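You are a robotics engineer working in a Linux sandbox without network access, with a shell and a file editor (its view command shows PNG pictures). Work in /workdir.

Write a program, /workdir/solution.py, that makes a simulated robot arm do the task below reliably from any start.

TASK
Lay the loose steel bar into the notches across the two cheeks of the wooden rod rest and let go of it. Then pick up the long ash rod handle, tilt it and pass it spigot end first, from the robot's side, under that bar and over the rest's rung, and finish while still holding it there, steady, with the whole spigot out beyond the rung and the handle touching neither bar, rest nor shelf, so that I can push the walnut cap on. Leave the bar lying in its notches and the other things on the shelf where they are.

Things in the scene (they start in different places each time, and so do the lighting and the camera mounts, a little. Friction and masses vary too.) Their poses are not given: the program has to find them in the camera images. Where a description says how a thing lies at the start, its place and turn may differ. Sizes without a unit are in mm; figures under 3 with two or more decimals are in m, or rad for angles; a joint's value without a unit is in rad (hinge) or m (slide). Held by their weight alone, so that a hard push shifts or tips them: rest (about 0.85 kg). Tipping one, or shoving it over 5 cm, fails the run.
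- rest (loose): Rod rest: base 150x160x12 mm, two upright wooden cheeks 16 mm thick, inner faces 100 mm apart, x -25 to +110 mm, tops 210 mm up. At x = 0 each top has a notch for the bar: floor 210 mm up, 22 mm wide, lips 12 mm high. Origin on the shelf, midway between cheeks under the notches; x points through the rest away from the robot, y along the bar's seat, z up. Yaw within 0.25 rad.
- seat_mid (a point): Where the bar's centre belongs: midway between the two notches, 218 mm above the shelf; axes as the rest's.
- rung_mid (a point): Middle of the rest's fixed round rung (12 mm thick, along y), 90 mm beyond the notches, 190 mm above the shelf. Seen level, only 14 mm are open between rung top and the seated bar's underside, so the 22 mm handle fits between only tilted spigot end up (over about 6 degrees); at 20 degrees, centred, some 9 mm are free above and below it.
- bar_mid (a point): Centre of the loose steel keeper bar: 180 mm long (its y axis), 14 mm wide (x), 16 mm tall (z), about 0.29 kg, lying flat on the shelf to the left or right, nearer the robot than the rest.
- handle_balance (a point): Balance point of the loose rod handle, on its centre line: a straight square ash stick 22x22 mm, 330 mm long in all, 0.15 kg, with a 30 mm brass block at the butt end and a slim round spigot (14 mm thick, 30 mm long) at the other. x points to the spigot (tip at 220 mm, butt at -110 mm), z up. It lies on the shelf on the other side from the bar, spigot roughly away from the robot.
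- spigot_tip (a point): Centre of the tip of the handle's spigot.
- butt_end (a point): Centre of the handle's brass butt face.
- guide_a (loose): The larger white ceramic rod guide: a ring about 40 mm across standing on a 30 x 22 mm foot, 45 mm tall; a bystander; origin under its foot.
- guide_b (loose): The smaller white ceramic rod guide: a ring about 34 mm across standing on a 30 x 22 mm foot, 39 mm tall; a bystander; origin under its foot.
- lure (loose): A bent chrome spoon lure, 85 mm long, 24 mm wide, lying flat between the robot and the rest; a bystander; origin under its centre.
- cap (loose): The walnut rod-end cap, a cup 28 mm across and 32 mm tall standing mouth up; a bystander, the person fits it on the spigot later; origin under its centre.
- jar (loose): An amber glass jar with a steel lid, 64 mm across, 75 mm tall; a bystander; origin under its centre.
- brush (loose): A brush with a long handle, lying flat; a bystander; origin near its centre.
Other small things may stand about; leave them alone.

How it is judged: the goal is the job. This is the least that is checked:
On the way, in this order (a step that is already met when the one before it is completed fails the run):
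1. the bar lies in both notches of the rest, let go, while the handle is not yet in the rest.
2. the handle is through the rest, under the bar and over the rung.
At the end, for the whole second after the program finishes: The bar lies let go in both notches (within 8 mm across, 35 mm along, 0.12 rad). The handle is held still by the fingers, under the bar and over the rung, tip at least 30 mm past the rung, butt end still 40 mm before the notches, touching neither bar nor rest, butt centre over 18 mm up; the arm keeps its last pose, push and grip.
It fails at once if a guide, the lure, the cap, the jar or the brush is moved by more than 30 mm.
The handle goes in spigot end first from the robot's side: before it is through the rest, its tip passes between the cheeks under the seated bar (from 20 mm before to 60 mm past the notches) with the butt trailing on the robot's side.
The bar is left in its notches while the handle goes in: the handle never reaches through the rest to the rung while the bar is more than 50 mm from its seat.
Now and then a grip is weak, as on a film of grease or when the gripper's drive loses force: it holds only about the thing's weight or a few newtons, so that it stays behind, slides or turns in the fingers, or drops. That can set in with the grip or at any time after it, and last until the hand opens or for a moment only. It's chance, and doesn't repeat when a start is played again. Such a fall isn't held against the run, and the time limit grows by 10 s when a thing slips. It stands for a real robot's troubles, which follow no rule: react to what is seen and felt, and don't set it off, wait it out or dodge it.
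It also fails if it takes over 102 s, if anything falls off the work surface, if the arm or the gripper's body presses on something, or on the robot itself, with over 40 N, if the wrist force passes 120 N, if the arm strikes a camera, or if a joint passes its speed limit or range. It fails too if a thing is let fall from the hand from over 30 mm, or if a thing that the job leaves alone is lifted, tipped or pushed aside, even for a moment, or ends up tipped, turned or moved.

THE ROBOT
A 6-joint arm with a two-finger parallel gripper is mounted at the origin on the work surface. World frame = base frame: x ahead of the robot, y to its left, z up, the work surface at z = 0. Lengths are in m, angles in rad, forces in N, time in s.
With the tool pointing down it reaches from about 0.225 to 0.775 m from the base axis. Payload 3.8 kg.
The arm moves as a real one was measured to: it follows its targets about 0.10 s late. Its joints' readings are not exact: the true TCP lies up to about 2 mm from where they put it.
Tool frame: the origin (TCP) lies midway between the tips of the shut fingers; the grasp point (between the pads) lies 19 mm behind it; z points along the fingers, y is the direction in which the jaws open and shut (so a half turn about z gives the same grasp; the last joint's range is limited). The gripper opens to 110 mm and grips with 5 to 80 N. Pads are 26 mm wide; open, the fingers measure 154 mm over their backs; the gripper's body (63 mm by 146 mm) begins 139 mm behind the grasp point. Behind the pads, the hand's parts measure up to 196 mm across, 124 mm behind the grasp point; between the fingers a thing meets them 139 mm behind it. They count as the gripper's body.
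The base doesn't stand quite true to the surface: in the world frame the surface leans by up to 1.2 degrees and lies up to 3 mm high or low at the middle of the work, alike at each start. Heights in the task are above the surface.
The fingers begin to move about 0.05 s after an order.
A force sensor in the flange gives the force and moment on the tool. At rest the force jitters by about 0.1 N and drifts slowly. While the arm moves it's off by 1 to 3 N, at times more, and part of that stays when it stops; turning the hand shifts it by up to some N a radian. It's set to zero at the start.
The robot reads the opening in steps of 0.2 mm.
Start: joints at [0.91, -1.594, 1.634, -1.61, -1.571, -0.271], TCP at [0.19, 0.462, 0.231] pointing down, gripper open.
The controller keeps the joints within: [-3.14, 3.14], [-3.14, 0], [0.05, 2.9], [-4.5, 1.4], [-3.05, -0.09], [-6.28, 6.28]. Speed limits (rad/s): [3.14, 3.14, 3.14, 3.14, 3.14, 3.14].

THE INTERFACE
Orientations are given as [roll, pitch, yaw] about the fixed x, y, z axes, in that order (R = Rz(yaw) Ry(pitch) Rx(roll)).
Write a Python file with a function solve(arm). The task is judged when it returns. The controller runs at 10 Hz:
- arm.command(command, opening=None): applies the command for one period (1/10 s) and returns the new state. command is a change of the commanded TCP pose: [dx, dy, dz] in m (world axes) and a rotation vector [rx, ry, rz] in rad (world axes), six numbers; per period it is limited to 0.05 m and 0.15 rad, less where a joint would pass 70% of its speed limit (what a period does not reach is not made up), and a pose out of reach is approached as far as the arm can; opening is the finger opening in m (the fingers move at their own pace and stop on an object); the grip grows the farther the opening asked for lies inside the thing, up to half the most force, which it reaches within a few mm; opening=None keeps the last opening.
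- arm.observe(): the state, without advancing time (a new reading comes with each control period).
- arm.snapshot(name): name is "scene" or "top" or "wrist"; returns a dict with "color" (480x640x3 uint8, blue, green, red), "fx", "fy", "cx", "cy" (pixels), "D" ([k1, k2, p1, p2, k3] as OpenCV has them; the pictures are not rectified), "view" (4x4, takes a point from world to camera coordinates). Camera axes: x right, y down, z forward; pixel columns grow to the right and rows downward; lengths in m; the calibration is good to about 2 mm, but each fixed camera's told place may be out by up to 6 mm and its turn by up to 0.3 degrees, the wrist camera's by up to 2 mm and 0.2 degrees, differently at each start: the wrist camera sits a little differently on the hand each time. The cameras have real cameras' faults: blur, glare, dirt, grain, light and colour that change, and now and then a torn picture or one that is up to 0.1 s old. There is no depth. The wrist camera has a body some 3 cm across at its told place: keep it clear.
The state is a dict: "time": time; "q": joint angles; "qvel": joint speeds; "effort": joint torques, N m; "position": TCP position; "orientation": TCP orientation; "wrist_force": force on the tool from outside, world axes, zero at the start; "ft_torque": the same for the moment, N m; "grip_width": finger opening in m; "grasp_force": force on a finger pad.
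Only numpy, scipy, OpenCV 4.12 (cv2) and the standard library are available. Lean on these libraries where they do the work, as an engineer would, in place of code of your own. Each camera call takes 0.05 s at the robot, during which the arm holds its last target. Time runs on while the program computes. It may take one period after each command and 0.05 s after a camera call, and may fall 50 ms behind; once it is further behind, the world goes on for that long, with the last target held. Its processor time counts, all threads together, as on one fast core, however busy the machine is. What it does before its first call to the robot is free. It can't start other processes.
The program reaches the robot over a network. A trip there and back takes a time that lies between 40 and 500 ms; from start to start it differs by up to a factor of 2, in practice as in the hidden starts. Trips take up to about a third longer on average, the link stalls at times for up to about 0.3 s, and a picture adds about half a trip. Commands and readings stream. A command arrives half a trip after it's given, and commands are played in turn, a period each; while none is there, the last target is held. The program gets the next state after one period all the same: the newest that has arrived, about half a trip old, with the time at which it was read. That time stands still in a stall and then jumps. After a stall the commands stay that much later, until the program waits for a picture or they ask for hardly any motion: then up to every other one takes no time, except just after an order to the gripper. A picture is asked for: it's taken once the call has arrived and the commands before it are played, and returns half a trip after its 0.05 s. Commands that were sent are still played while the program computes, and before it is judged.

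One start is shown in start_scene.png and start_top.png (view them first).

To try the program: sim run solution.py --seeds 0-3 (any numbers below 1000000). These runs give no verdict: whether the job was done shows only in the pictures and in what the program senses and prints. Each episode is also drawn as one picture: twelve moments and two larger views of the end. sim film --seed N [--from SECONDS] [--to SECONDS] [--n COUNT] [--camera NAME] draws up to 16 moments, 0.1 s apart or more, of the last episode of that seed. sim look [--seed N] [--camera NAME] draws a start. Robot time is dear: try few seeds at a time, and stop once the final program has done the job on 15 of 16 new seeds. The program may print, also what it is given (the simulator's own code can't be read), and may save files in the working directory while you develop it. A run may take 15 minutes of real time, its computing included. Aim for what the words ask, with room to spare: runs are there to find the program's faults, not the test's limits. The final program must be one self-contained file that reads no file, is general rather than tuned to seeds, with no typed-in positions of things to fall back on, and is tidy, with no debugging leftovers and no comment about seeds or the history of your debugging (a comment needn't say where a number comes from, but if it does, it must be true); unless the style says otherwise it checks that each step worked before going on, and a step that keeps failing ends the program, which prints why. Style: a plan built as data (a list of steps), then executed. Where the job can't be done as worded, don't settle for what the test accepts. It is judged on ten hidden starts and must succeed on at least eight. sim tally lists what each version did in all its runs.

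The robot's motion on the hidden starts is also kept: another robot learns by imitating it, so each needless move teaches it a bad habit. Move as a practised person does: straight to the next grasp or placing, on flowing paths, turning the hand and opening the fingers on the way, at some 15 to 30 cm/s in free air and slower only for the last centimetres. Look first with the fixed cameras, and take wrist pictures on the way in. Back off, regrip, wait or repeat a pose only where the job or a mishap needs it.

View /workdir/start_scene.png

View /workdir/start_top.png

```bash
cd /workdir; ls -la; sim --help; sim run --help; sim look --help; sim film --help; nproc; python3 -V
```

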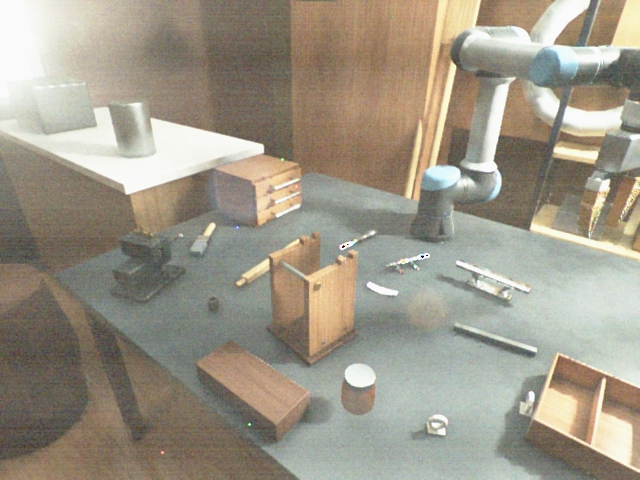

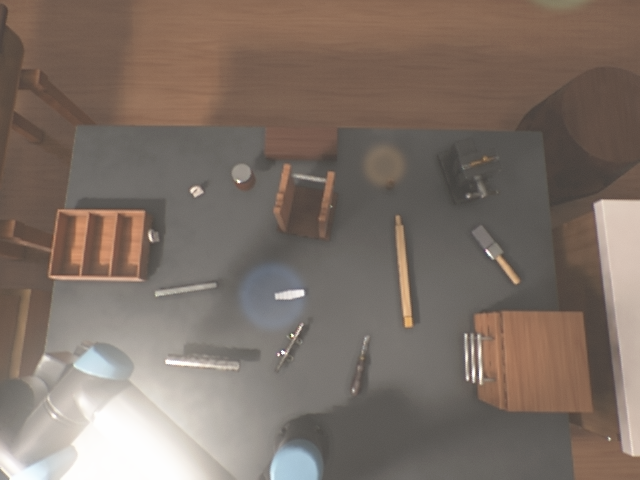

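```text
total 816
drwxr-xr-x  3 agent agent   4096 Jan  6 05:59 .
drwxr-xr-x 23 root  root    4096 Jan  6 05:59 ..
drwxr-xr-x  2 agent agent   4096 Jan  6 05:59 pics
-rw-r--r--  1 agent agent 483718 Jan  1  1970 start_scene.png
-rw-r--r--  1 agent agent 334078 Jan  1  1970 start_top.png
usage: sim [-h] {run,look,film,tally} ...

positional arguments:
  {run,look,film,tally}

options:
  -h, --help            show this help message and exit
usage: sim run [-h] [--seeds SEEDS] [--film] program

positional arguments:
  program

options:
  -h, --help     show this help message and exit
  --seeds SEEDS
  --film
usage: sim look [-h] [--seed SEED] [--camera CAMERA]

options:
  -h, --help       show this help message and exit
  --seed SEED
  --camera CAMERA
usage: sim film [-h] [--seed SEED] [--from START] [--to STOP] [--n N]
                [--camera CAMERA]

options:
  -h, --help       show this help message and exit
  --seed SEED
  --from START
  --to STOP
  --n N
  --camera CAMERA
4
Python 3.13.15
```

```bash
cd /workdir; for s in 1 2 3 4 5 6; do sim look --seed $s --camera top; sim look --seed $s --camera scene; done; sim look --seed 1 --camera wrist; ls pics; sim tally
```

```text
picture: /workdir/pics/look_1.png
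picture: /workdir/pics/look_2.png
picture: /workdir/pics/look_3.png
picture: /workdir/pics/look_4.png
picture: /workdir/pics/look_5.png
picture: /workdir/pics/look_6.png
picture: /workdir/pics/look_7.png
picture: /workdir/pics/look_8.png
picture: /workdir/pics/look_9.png
picture: /workdir/pics/look_10.png
picture: /workdir/pics/look_11.png
picture: /workdir/pics/look_12.png
picture: /workdir/pics/look_13.png
look_1.png
look_10.png
look_11.png
look_12.png
look_13.png
look_2.png
look_3.png
look_4.png
look_5.png
look_6.png
look_7.png
look_8.png
look_9.png
no runs yet
```

```bash
cd /workdir; python3 -c "
import cv2,numpy as np
im=[cv2.imread(f'pics/look_{i}.png') for i in range(1,14)]
print([i.shape for i in im])
cv2.imwrite('m1.png',np.vstack([np.hstack(im[i:i+2]) for i in (0,2,4)]))
cv2.imwrite('m2.png',np.vstack([np.hstack(im[i:i+2]) for i in (6,8,10)]))
"
```

View /workdir/m1.png

View /workdir/m2.png

View /workdir/pics/look_13.png

```text
[(480, 640, 3), (480, 640, 3), (480, 640, 3), (480, 640, 3), (480, 640, 3), (480, 640, 3), (480, 640, 3), (480, 640, 3), (480, 640, 3), (480, 640, 3), (480, 640, 3), (480, 640, 3), (480, 640, 3)]
```

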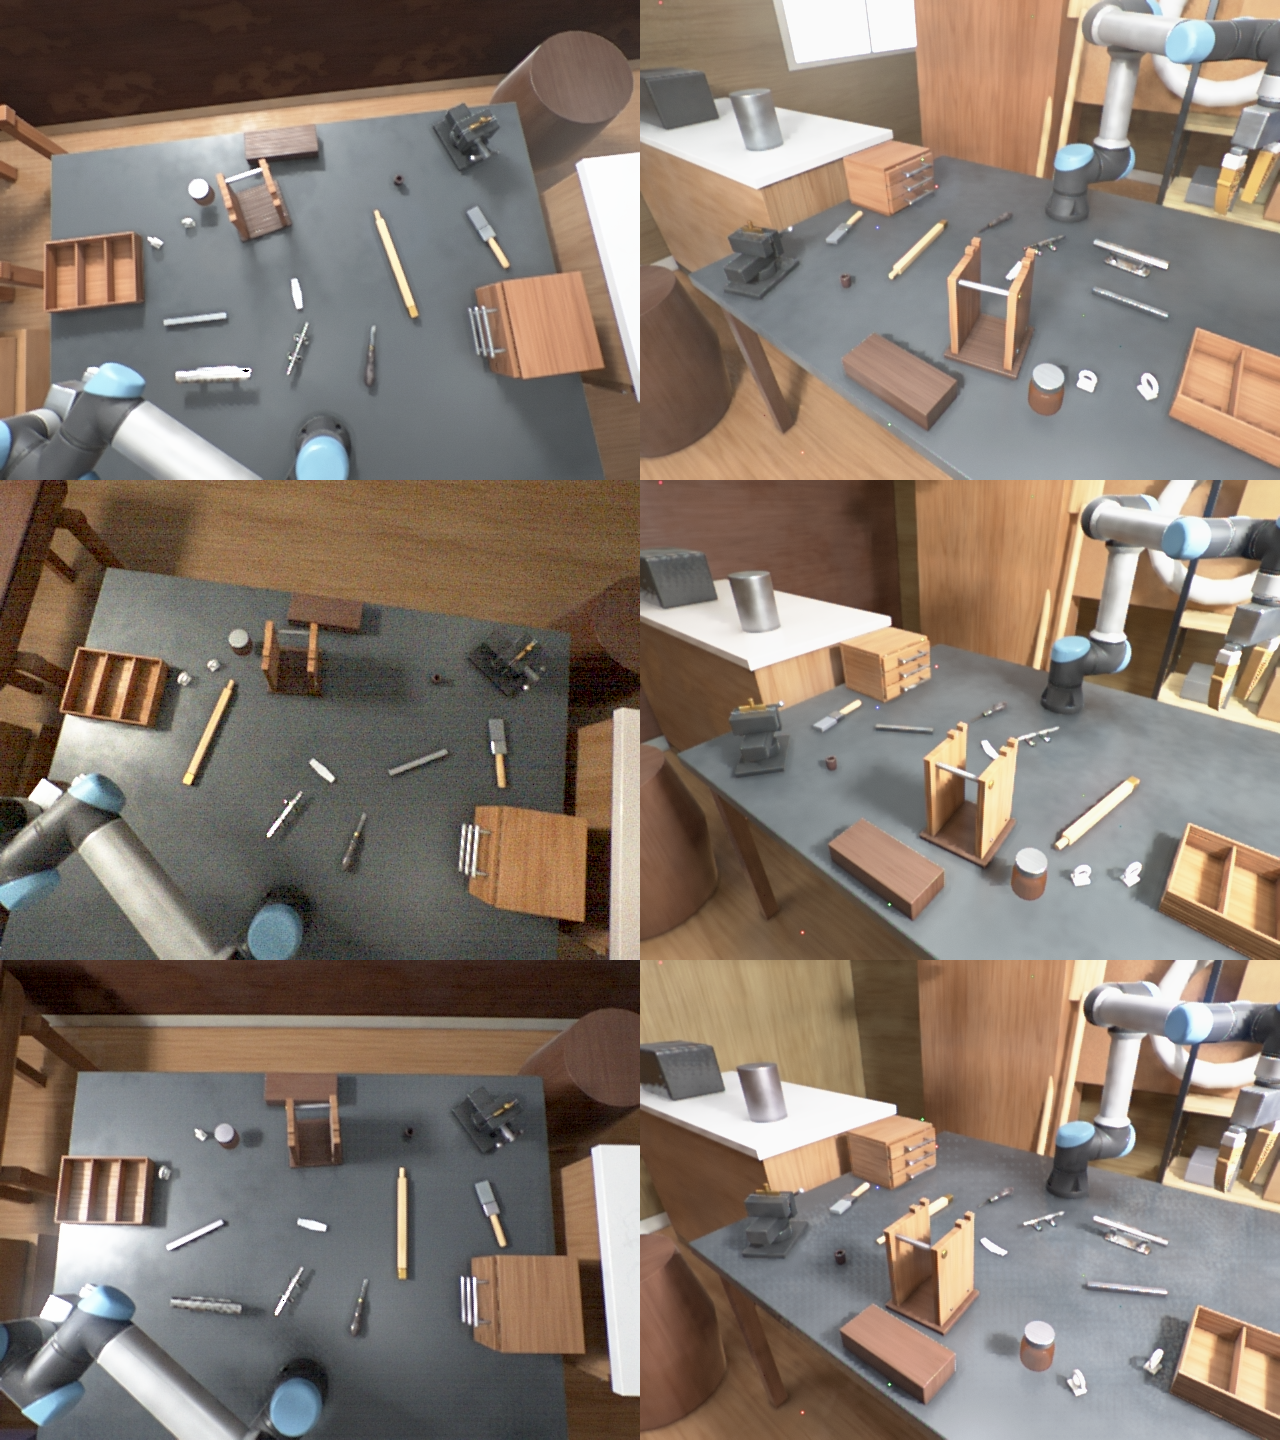

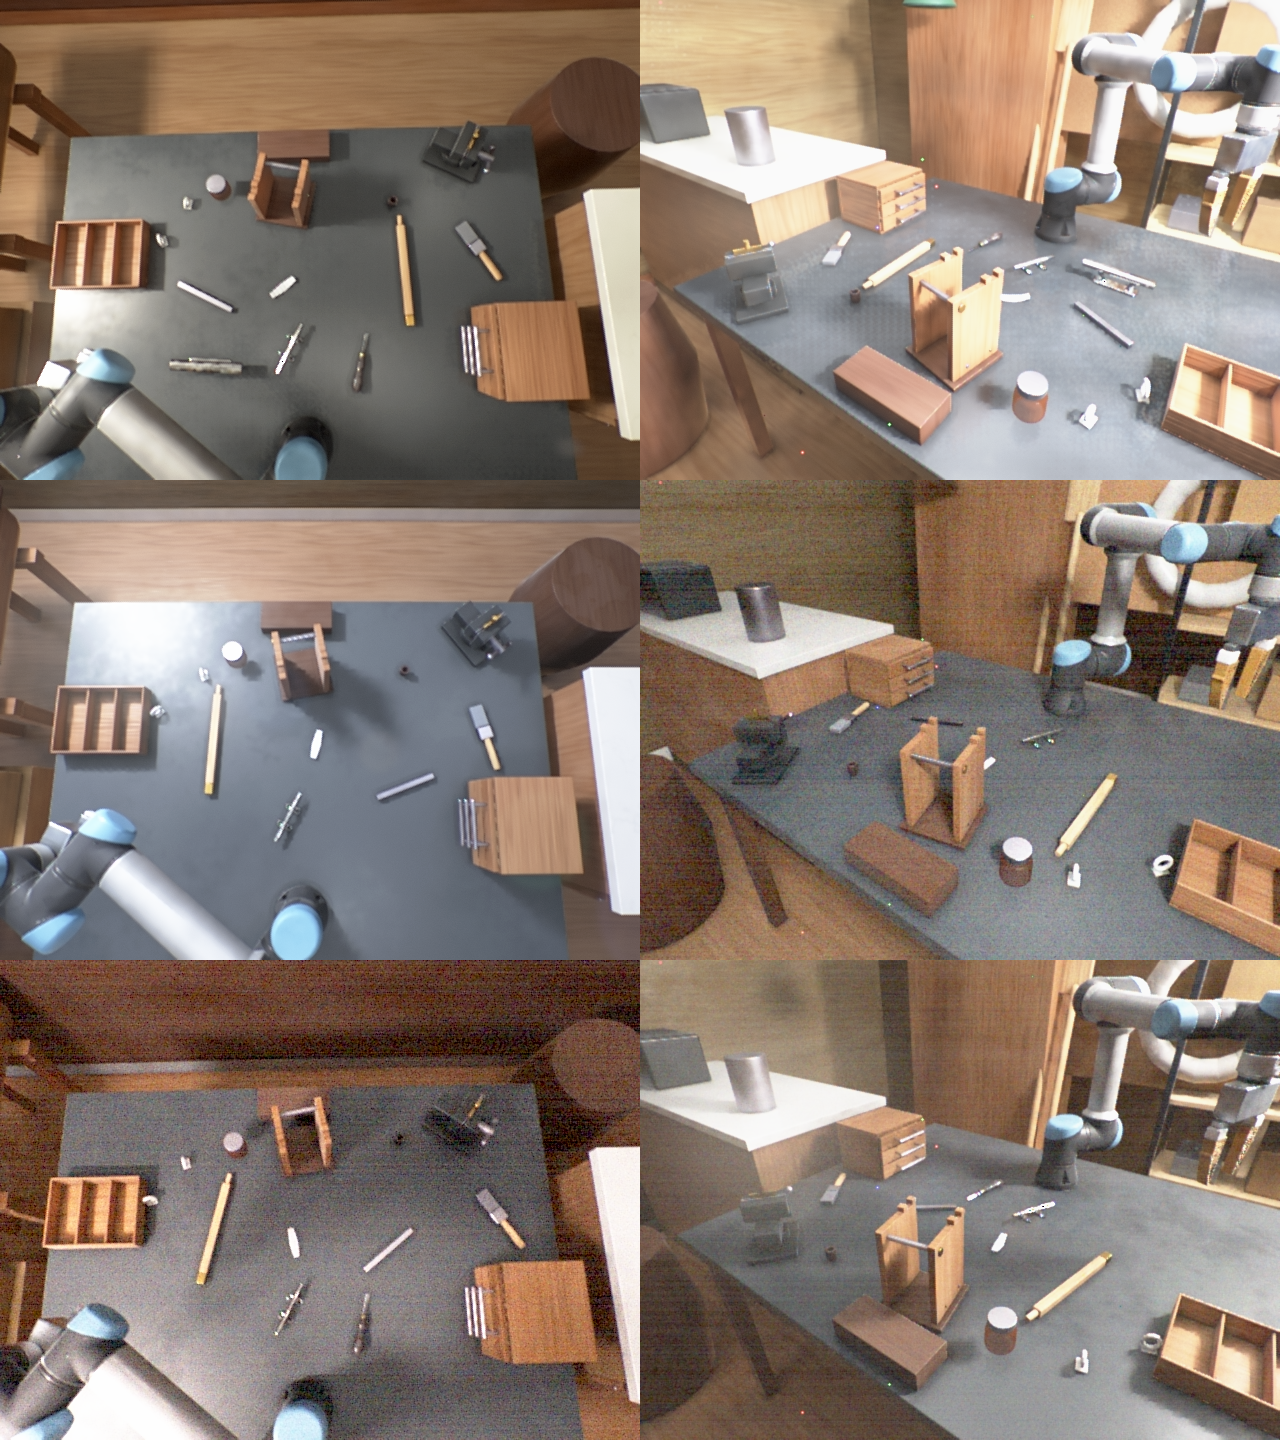

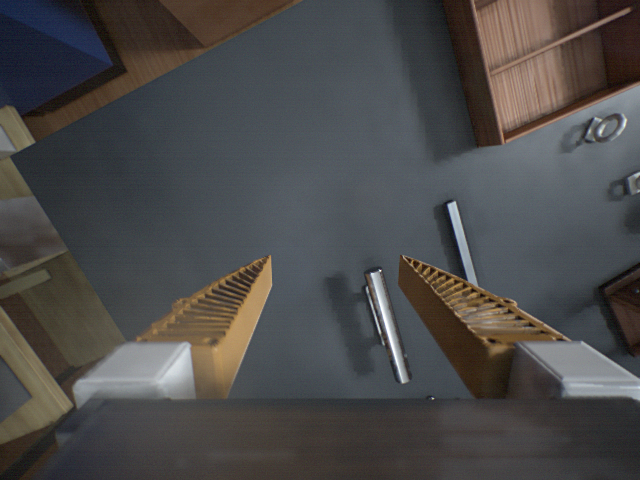

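```bash
cd /workdir; mkdir -p data dev; cat > dev/grab.py <<'E'
import pickle, time, os, numpy as np
def solve(arm):
    s0=arm.observe()
    out={'state':s0}
    for n in ('top','scene','wrist'):
        out[n]=arm.snapshot(n)
    out['top2']=arm.snapshot('top')
    k=len([f for f in os.listdir('/workdir/data') if f.startswith('g')])
    pickle.dump(out,open('/workdir/data/g_%d_%d.pkl'%(time.time()*1000,os.getpid()),'wb'))
    np.set_printoptions(precision=4,suppress=True)
    print(s0, arm.observe()['time'])
    for n in ('top','scene','wrist'):
        d=out[n]; print(n,{k:v for k,v in d.items() if k not in('color','view')}); print(np.linalg.inv(d['view']))
E
time sim run dev/grab.py --seeds 1-2; ls data
```

```text
seed 1: ran (2.38 s)
  peaks (forces smoothed over 0.04 s; joint_speed as a share of its limit): {'wrist_N': 0.03, 'joint_speed': 0.0}
  printed:
    {'time': 0.0, 'q': array([ 0.9097, -1.5943,  1.6338, -1.6103, -1.5708, -0.2713]), 'qvel': array([-0.0006,  0.0006, -0.002 , -0.0002,  0.0034,  0.0023]), 'effort': array([  0.3358, -23.9807, -24.5147,  -2.7847,   0.0145,   0.0086]), 'position': array([0.19  , 0.4625, 0.2311]), 'orientation': array([-3.1416,  0.    , -1.9606]), 'wrist_force': array([0., 0., 0.]), 'ft_torque': array([0.0135, 0.009 , 0.0051]), 'grasp_force': 0.0, 'grip_width': 0.110547} 0.9833
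    top {'fx': 432.1133333333333, 'fy': 431.56666666666666, 'cx': 324.15333333333336, 'cy': 239.78666666666666, 'D': array([-0.0562,  0.0644,  0.0006,  0.0008, -0.0208])}
    [[-0.1237 -0.9687  0.2152  0.2879]
     [-0.9923  0.1226 -0.0187 -0.0439]
     [-0.0083 -0.2158 -0.9764  1.2599]
     [ 0.      0.      0.      1.    ]]
    scene {'fx': 392.82, 'fy': 392.22, 'cx': 321.86, 'cy': 243.25, 'D': array([-0.0536,  0.0599,  0.0004,  0.0013, -0.0205])}
    [[-0.58    0.4508 -0.6785  1.2101]
     [ 0.8143  0.2998 -0.497   0.4219]
     [-0.0206 -0.8408 -0.541   0.6574]
     [ 0.      0.      0.      1.    ]]
    wrist {'fx': 269.6, 'fy': 288.36, 'cx': 319.18, 'cy': 238.21999999999997, 'D': array([0., 0., 0., 0., 0.])}
    [[ 0.9247 -0.3699 -0.0902  0.208 ]
     [-0.3807 -0.8978 -0.2212  0.5422]
     [ 0.0009  0.2388 -0.9711  0.4514]
     [ 0.      0.      0.      1.    ]]
seed 2: ran (3.12 s)
  peaks (forces smoothed over 0.04 s; joint_speed as a share of its limit): {'wrist_N': 0.03, 'joint_speed': 0.0}
  printed:
    {'time': 0.0, 'q': array([ 0.9097, -1.5943,  1.6338, -1.6103, -1.5708, -0.2713]), 'qvel': array([-0.001 , -0.0012,  0.0022,  0.001 ,  0.002 , -0.0022]), 'effort': array([  0.3338, -23.9889, -24.5196,  -2.7863,   0.0051,  -0.0067]), 'position': array([0.19  , 0.4625, 0.2311]), 'orientation': array([-3.1416,  0.    , -1.9606]), 'wrist_force': array([0., 0., 0.]), 'ft_torque': array([-0.0002,  0.002 ,  0.0015]), 'grasp_force': 0.0, 'grip_width': 0.110547} 1.6917
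    top {'fx': 432.1133333333333, 'fy': 431.56666666666666, 'cx': 324.15333333333336, 'cy': 239.78666666666666, 'D': array([-0.0562,  0.0644,  0.0006,  0.0008, -0.0208])}
    [[ 0.1504 -0.9661  0.2099  0.2857]
     [-0.9886 -0.1461  0.0358 -0.0726]
     [-0.0039 -0.2129 -0.9771  1.261 ]
     [ 0.      0.      0.      1.    ]]
    scene {'fx': 392.82, 'fy': 392.22, 'cx': 321.86, 'cy': 243.25, 'D': array([-0.0536,  0.0599,  0.0004,  0.0013, -0.0205])}
    [[-0.5859  0.4121 -0.6978  1.1985]
     [ 0.8103  0.3135 -0.4951  0.4274]
     [ 0.0147 -0.8555 -0.5176  0.6514]
     [ 0.      0.      0.      1.    ]]
    wrist {'fx': 269.6, 'fy': 288.36, 'cx': 319.18, 'cy': 238.21999999999997, 'D': array([0., 0., 0., 0., 0.])}
    [[ 0.9247 -0.3699 -0.0902  0.208 ]
     [-0.3807 -0.8978 -0.2212  0.5422]
     [ 0.0009  0.2388 -0.9711  0.4514]
     [ 0.      0.      0.      1.    ]]
2 run
g_1799215295755_1659.pkl
g_1799215296076_1660.pkl

real	0m8.965s
user	0m0.029s
sys	0m0.017s
```

```bash
cd /workdir; sim run dev/grab.py --seeds 3-24 | grep -E "^seed" | tr '\n' ' '; ls data | wc -l
cat > dev/v.py <<'E'
import pickle,glob,cv2,numpy as np
from scipy.spatial.transform import Rotation as Ro
np.set_printoptions(precision=4,suppress=True)
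fs=sorted(glob.glob('data/g_*'))
def ortho(d,z,res=0.003):
    xs=np.arange(0.9,0.1,-res); ys=np.arange(0.6,-0.6,-res)
    X,Y=np.meshgrid(xs,ys,indexing='ij')
    P=np.stack([X,Y,0*X+z],-1).reshape(-1,3)
    V=d['view'];K=np.array([[d['fx'],0,d['cx']],[0,d['fy'],d['cy']],[0,0,1]])
    uv=cv2.projectPoints(P@V[:3,:3].T+V[:3,3],np.zeros(3),np.zeros(3),K,d['D'])[0].reshape(*X.shape,2).astype('f')
    im=cv2.remap(d['color'],uv[...,0],uv[...,1],cv2.INTER_LINEAR)
    for x in np.arange(.2,.9,.1):
        for y in np.arange(-.5,.6,.1): cv2.circle(im,(int((.6-y)/res),int((.9-x)/res)),1,(0,255,0),-1)
    return im
ims=[]
for f in fs:
    D=pickle.load(open(f,'rb')); ims.append(ortho(D['top'],0.01))
    s=D['state'];T=np.eye(4);T[:3,:3]=Ro.from_euler('xyz',s['orientation']).as_matrix();T[:3,3]=s['position']
print(np.linalg.inv(T)@np.linalg.inv(D['wrist']['view']))
cv2.imwrite('m1.png',np.vstack([np.hstack(ims[i:i+4]) for i in range(0,24,4)]))
E
python3 dev/v.py
```

View /workdir/m1.png

```text
seed 3: ran (2.42 s) seed 4: ran (2.84 s) seed 5: ran (2.86 s) seed 6: ran (2.64 s) seed 7: ran (2.64 s) seed 8: ran (3.24 s) seed 9: ran (3.13 s) seed 10: ran (2.76 s) seed 11: ran (2.48 s) seed 12: ran (3.12 s) seed 13: ran (3.07 s) seed 14: ran (2.83 s) seed 15: ran (2.61 s) seed 16: ran (2.49 s) seed 17: ran (3.11 s) seed 18: ran (3.14 s) seed 19: ran (2.5 s) seed 20: ran (2.48 s) seed 21: ran (2.76 s) seed 22: ran (2.88 s) seed 23: ran (2.9 s) seed 24: ran (2.58 s) 24
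[[ 0.0008  0.9711  0.2388 -0.0806]
 [-1.      0.001  -0.0006  0.0136]
 [-0.0009 -0.2388  0.9711 -0.2203]
 [ 0.      0.      0.      1.    ]]
```

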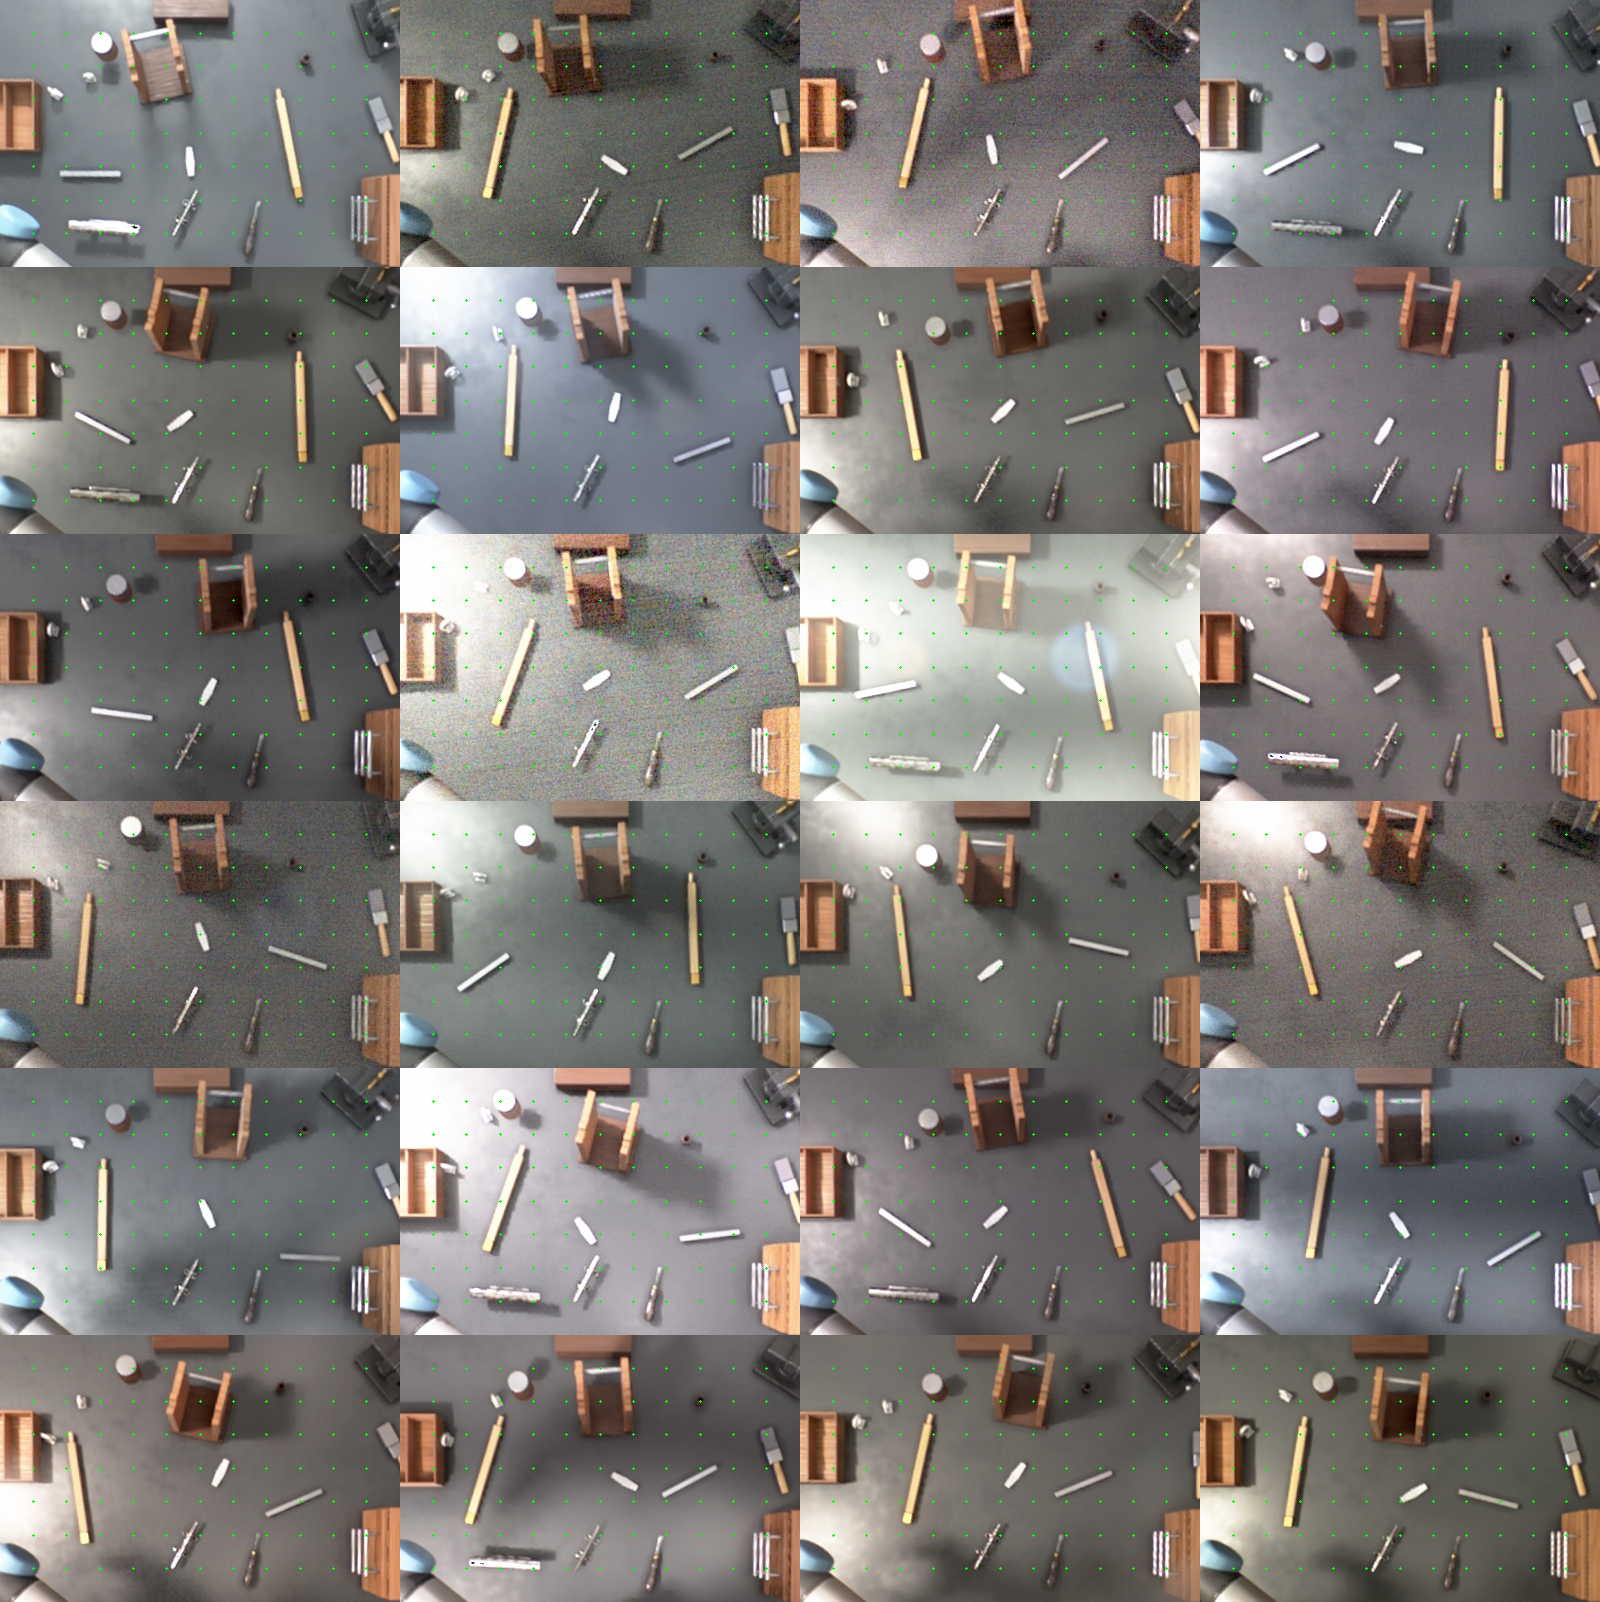

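```bash
cd /workdir; cat > dev/survey.py <<'E'
import pickle, numpy as np
from scipy.spatial.transform import Rotation as Ro
def down(yaw): return Ro.from_euler('xyz',[np.pi,0,yaw])
def solve(arm):
    np.set_printoptions(precision=4,suppress=True,linewidth=200)
    s=arm.observe(); p=s['position'].copy(); R=Ro.from_euler('xyz',s['orientation']); log=[]; pics=[]
    def step(p2,R2,o=None):
        nonlocal p,R,s
        s=arm.command(np.r_[p2-p,(R2*R.inv()).as_rotvec()],o); p,R=p2,R2; log.append((p.copy(),R.as_rotvec(),s))
    def go(p2,R2,o=None,v=.25):
        p0,R0=p.copy(),R; p2=np.array(p2,float); rv=(R2*R0.inv()).as_rotvec()
        n=int(max(np.linalg.norm(p2-p0)/v,np.linalg.norm(rv)/.8)*15)+3
        for k in range(1,n+1):
            u=k/n;u=u*u*(3-2*u); step(p0+u*(p2-p0),Ro.from_rotvec(rv*u)*R0,o)
    def hold(n):
        for _ in range(n): step(p,R)
    def snap(n='wrist'):
        d=arm.snapshot(n); d['name']=n; d['cmd']=(p.copy(),R.as_rotvec()); d['state']=arm.observe(); pics.append(d)
    def probe(x,y):
        go([x,y,.05],R,0.0); go([x,y,.012],R,v=.1); hold(5); f0=s['wrist_force'][2]; out=[]
        while p[2]>-.012:
            step(p-[0,0,.0005],R); out.append((s['position'][2],s['wrist_force'][2]-f0))
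            if out[-1][1]>2: break
        for _ in range(5): hold(1); out.append((s['position'][2],s['wrist_force'][2]-f0))
        print('probe',x,y,'cmd',p[2],s['grip_width'],[(round(a*1e3,2),round(b,1)) for a,b in np.array(out[-9:]).tolist()])
        go([x,y,.08],R)
    snap('top');snap('scene');snap()
    go([.38,.33,.10],down(-1.57),.05); snap(); snap()
    probe(.47,.33); probe(.56,.2)
    go([.5,.15,.3],R,.014); go([.62,.12,.3],down(-1.37)); snap();snap();snap('scene')
    go([.62,.12,.26],R); snap()
    go([.55,.11,.28],down(-2.94)); hold(3); snap()
    go([.5,.1,.18],Ro.from_euler('z',.2)*Ro.from_euler('y',-.52)*down(-np.pi)); hold(3); snap(); snap('scene')
    go([.45,-.27,.14],down(-2.94),.05); hold(3); snap()
    go([.45,-.13,.1],R);probe(.40,-.13); probe(.62,-.13); probe(.48,-.4)
    pickle.dump((log,pics),open('/workdir/data/survey.pkl','wb'))
E
sim run dev/survey.py --seeds 1
python3 -c "
import pickle,cv2,numpy as np
log,p=pickle.load(open('data/survey.pkl','rb'))
for i,d in enumerate(p): cv2.imwrite(f'data/s{i}.png',d['color'])
im=[p[i]['color'] for i in (3,5,8,9,10,12)]
cv2.imwrite('m1.png',np.vstack([np.hstack(im[i:i+2]) for i in (0,2,4)]))
from scipy.spatial.transform import Rotation as Ro
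np.set_printoptions(precision=4,suppress=True,linewidth=200)
for d in p:
  if d['name']=='wrist':
    T=np.eye(4);T[:3,:3]=Ro.from_rotvec(d['cmd'][1]).as_matrix();T[:3,3]=d['cmd'][0]
    M=np.linalg.inv(T)@np.linalg.inv(d['view']); print(M[:3,3],M[:3,2],d['state']['position']-d['cmd'][0],d['state']['time'],d['state']['grip_width'])
for c,r,s in log[:30]: print(s['time'],c,s['position'],s['wrist_force'],s['grip_width'])
"
```

View /workdir/m1.png

```text
seed 1: ran (49.16 s)
  peaks (forces smoothed over 0.04 s; joint_speed as a share of its limit): {'wrist_N': 25.98, 'joint_speed': 0.36}
  printed:
    probe 0.47 0.33 cmd 0.0024999999999999896 0.000519 [(5.5, -0.5), (4.93, -0.6), (4.47, 1.6), (4.16, 5.3), (3.92, 9.5), (3.69, 13.7), (3.51, 17.2), (3.52, 17.3), (3.52, 17.0)]
    probe 0.56 0.2 cmd 0.0029999999999999897 0.000519 [(5.97, 0.2), (5.55, 0.6), (4.94, 1.7), (4.73, 4.7), (4.36, 9.4), (4.12, 13.9), (3.99, 16.5), (3.99, 16.2), (3.99, 16.7)]
    probe 0.4 -0.13 cmd -0.0005000000000000104 0.000519 [(2.51, 0.3), (2.17, 0.6), (1.42, 0.4), (0.95, 2.5), (0.58, 7.6), (0.29, 12.5), (0.08, 16.7), (0.06, 17.5), (0.06, 17.6)]
    probe 0.62 -0.13 cmd 0.0009999999999999896 0.000519 [(4.1, 0.4), (4.1, 0.4), (4.1, 0.4), (3.3, 11.3), (3.21, 12.9), (3.03, 16.4), (2.82, 20.1), (2.64, 23.9), (2.65, 23.8)]
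    probe 0.48 -0.4 cmd -0.0010000000000000104 0.000519 [(2.08, -0.0), (1.79, 0.0), (0.99, 1.4), (0.75, 3.8), (0.42, 8.9), (0.21, 12.1), (0.03, 15.4), (0.03, 15.5), (0.02, 15.8)]
seed 1 drawn, picture: /workdir/pics/film_25_1.png
1 run
[-0.0806  0.0136 -0.2203] [ 0.2388 -0.0006  0.9711] [-0. -0.  0.] 0.7167 0.110547
[-0.0821  0.0154 -0.2217] [0.239  0.0008 0.971 ] [-0.0003  0.0001  0.0001] 2.8417 0.049997
[-0.0806  0.0136 -0.2203] [ 0.2389 -0.0006  0.9711] [-0. -0. -0.] 3.1417 0.049997
[-0.0825  0.0168 -0.2201] [0.2388 0.0014 0.9711] [-0.0005  0.0001 -0.0002] 16.9417 0.014013000000000001
[-0.0806  0.0136 -0.2202] [ 0.2388 -0.0006  0.9711] [-0. -0. -0.] 17.2333 0.014013000000000001
[-0.0806  0.0136 -0.225 ] [ 0.2387 -0.      0.9711] [-0.0001  0.      0.0005] 18.2917 0.014013000000000001
[-0.0806  0.0136 -0.2203] [ 0.2388 -0.0006  0.9711] [-0. -0. -0.] 22.1333 0.014013000000000001
[-0.0806  0.0136 -0.2203] [ 0.2389 -0.0007  0.971 ] [-0. -0.  0.] 23.9667 0.014013000000000001
[-0.0806  0.0136 -0.2203] [ 0.2388 -0.0006  0.9711] [-0. -0.  0.] 27.35 0.049997
0.85 [0.1917 0.4613 0.2299] [0.19   0.4625 0.2311] [-0.0768  0.0838  0.2693] 0.110547
0.9583 [0.1965 0.458  0.2266] [0.1901 0.4624 0.2311] [-0.2526  0.4763  0.127 ] 0.10985500000000001
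1.025 [0.2041 0.4527 0.2214] [0.1907 0.462  0.2306] [-0.6073  0.1207  0.1143] 0.09342
1.1583 [0.214  0.4458 0.2146] [0.1949 0.4591 0.2277] [-0.9807  0.299  -0.2775] 0.054495
1.2417 [0.2258 0.4375 0.2064] [0.1994 0.456  0.2247] [-0.0579  0.5769  0.0825] 0.050862000000000004
1.35 [0.2393 0.4281 0.1971] [0.2077 0.4503 0.2189] [-0.2409  0.3287  0.5987] 0.049997
1.4417 [0.2539 0.418  0.187 ] [0.2172 0.4437 0.2124] [ 1.2004  1.104  -0.3175] 0.049997
1.5417 [0.2692 0.4072 0.1764] [0.2294 0.4353 0.204 ] [0.4917 1.1049 0.5048] 0.049997
1.625 [0.285  0.3962 0.1656] [0.2407 0.4274 0.1962] [-0.1381  1.4952 -0.1292] 0.049997
1.75 [0.3008 0.3853 0.1547] [0.2591 0.4146 0.1836] [ 0.1809  1.2407 -0.2454] 0.049997
1.8417 [0.3161 0.3745 0.1441] [0.2733 0.4048 0.1738] [0.9299 1.6137 1.525 ] 0.049997
1.95 [0.3307 0.3644 0.134 ] [0.2903 0.3929 0.162 ] [ 2.0342  2.0157 -0.4135] 0.049997
2.0583 [0.3442 0.355  0.1247] [0.3071 0.3811 0.1504] [ 0.3642  1.4146 -0.1294] 0.049997
2.125 [0.356  0.3467 0.1165] [0.3172 0.374  0.1434] [0.9592 2.3176 0.1863] 0.049997
2.2083 [0.3659 0.3398 0.1097] [0.3293 0.3656 0.135 ] [ 2.4313  2.5657 -0.4401] 0.049997
2.35 [0.3735 0.3345 0.1045] [0.3479 0.3525 0.1222] [1.977  2.2095 0.2265] 0.049997
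2.4417 [0.3783 0.3312 0.1012] [0.3582 0.3453 0.115 ] [1.2023 1.9661 0.0347] 0.049997
2.5583 [0.38 0.33 0.1 ] [0.3688 0.3378 0.1077] [ 2.1529  2.7089 -0.7413] 0.049997
3.225 [0.3831 0.33   0.0983] [0.38 0.33 0.1 ] [1.7265 2.2864 0.    ] 0.049997
3.3417 [0.3914 0.33   0.0937] [0.3801 0.33   0.1   ] [0.9804 2.7266 0.0562] 0.049997
3.425 [0.4033 0.33   0.087 ] [0.3816 0.33   0.0992] [1.2186 2.7189 0.4526] 0.030102
3.525 [0.4175 0.33   0.0791] [0.387  0.3301 0.0963] [0.5208 2.3788 0.2324] 0.004325
3.6417 [0.4325 0.33   0.0709] [0.3986 0.3301 0.0899] [ 1.8716  2.0196 -0.7107] 0.000519
3.7333 [0.4467 0.33   0.063 ] [0.4104 0.3301 0.0833] [ 2.2281  2.2281 -0.6848] 0.000519
3.8333 [0.4586 0.33   0.0563] [0.4239 0.3301 0.0758] [ 2.8106  2.6331 -0.6241] 0.000519
3.925 [0.4669 0.33   0.0517] [0.4353 0.3301 0.0694] [ 0.9098  2.0932 -0.43  ] 0.000519
4.0333 [0.47 0.33 0.05] [0.4494 0.33   0.0615] [ 1.6438  2.7931 -0.4612] 0.000519
4.125 [0.47   0.33   0.0484] [0.4594 0.33   0.0559] [ 1.8505  1.7152 -0.2342] 0.000519
4.2333 [0.47   0.33   0.0441] [0.4669 0.3299 0.0515] [ 2.3719  1.5688 -0.4184] 0.000519
4.3417 [0.47  0.33  0.038] [0.4696 0.3299 0.0494] [ 1.7817  2.2009 -0.032 ] 0.000519
```

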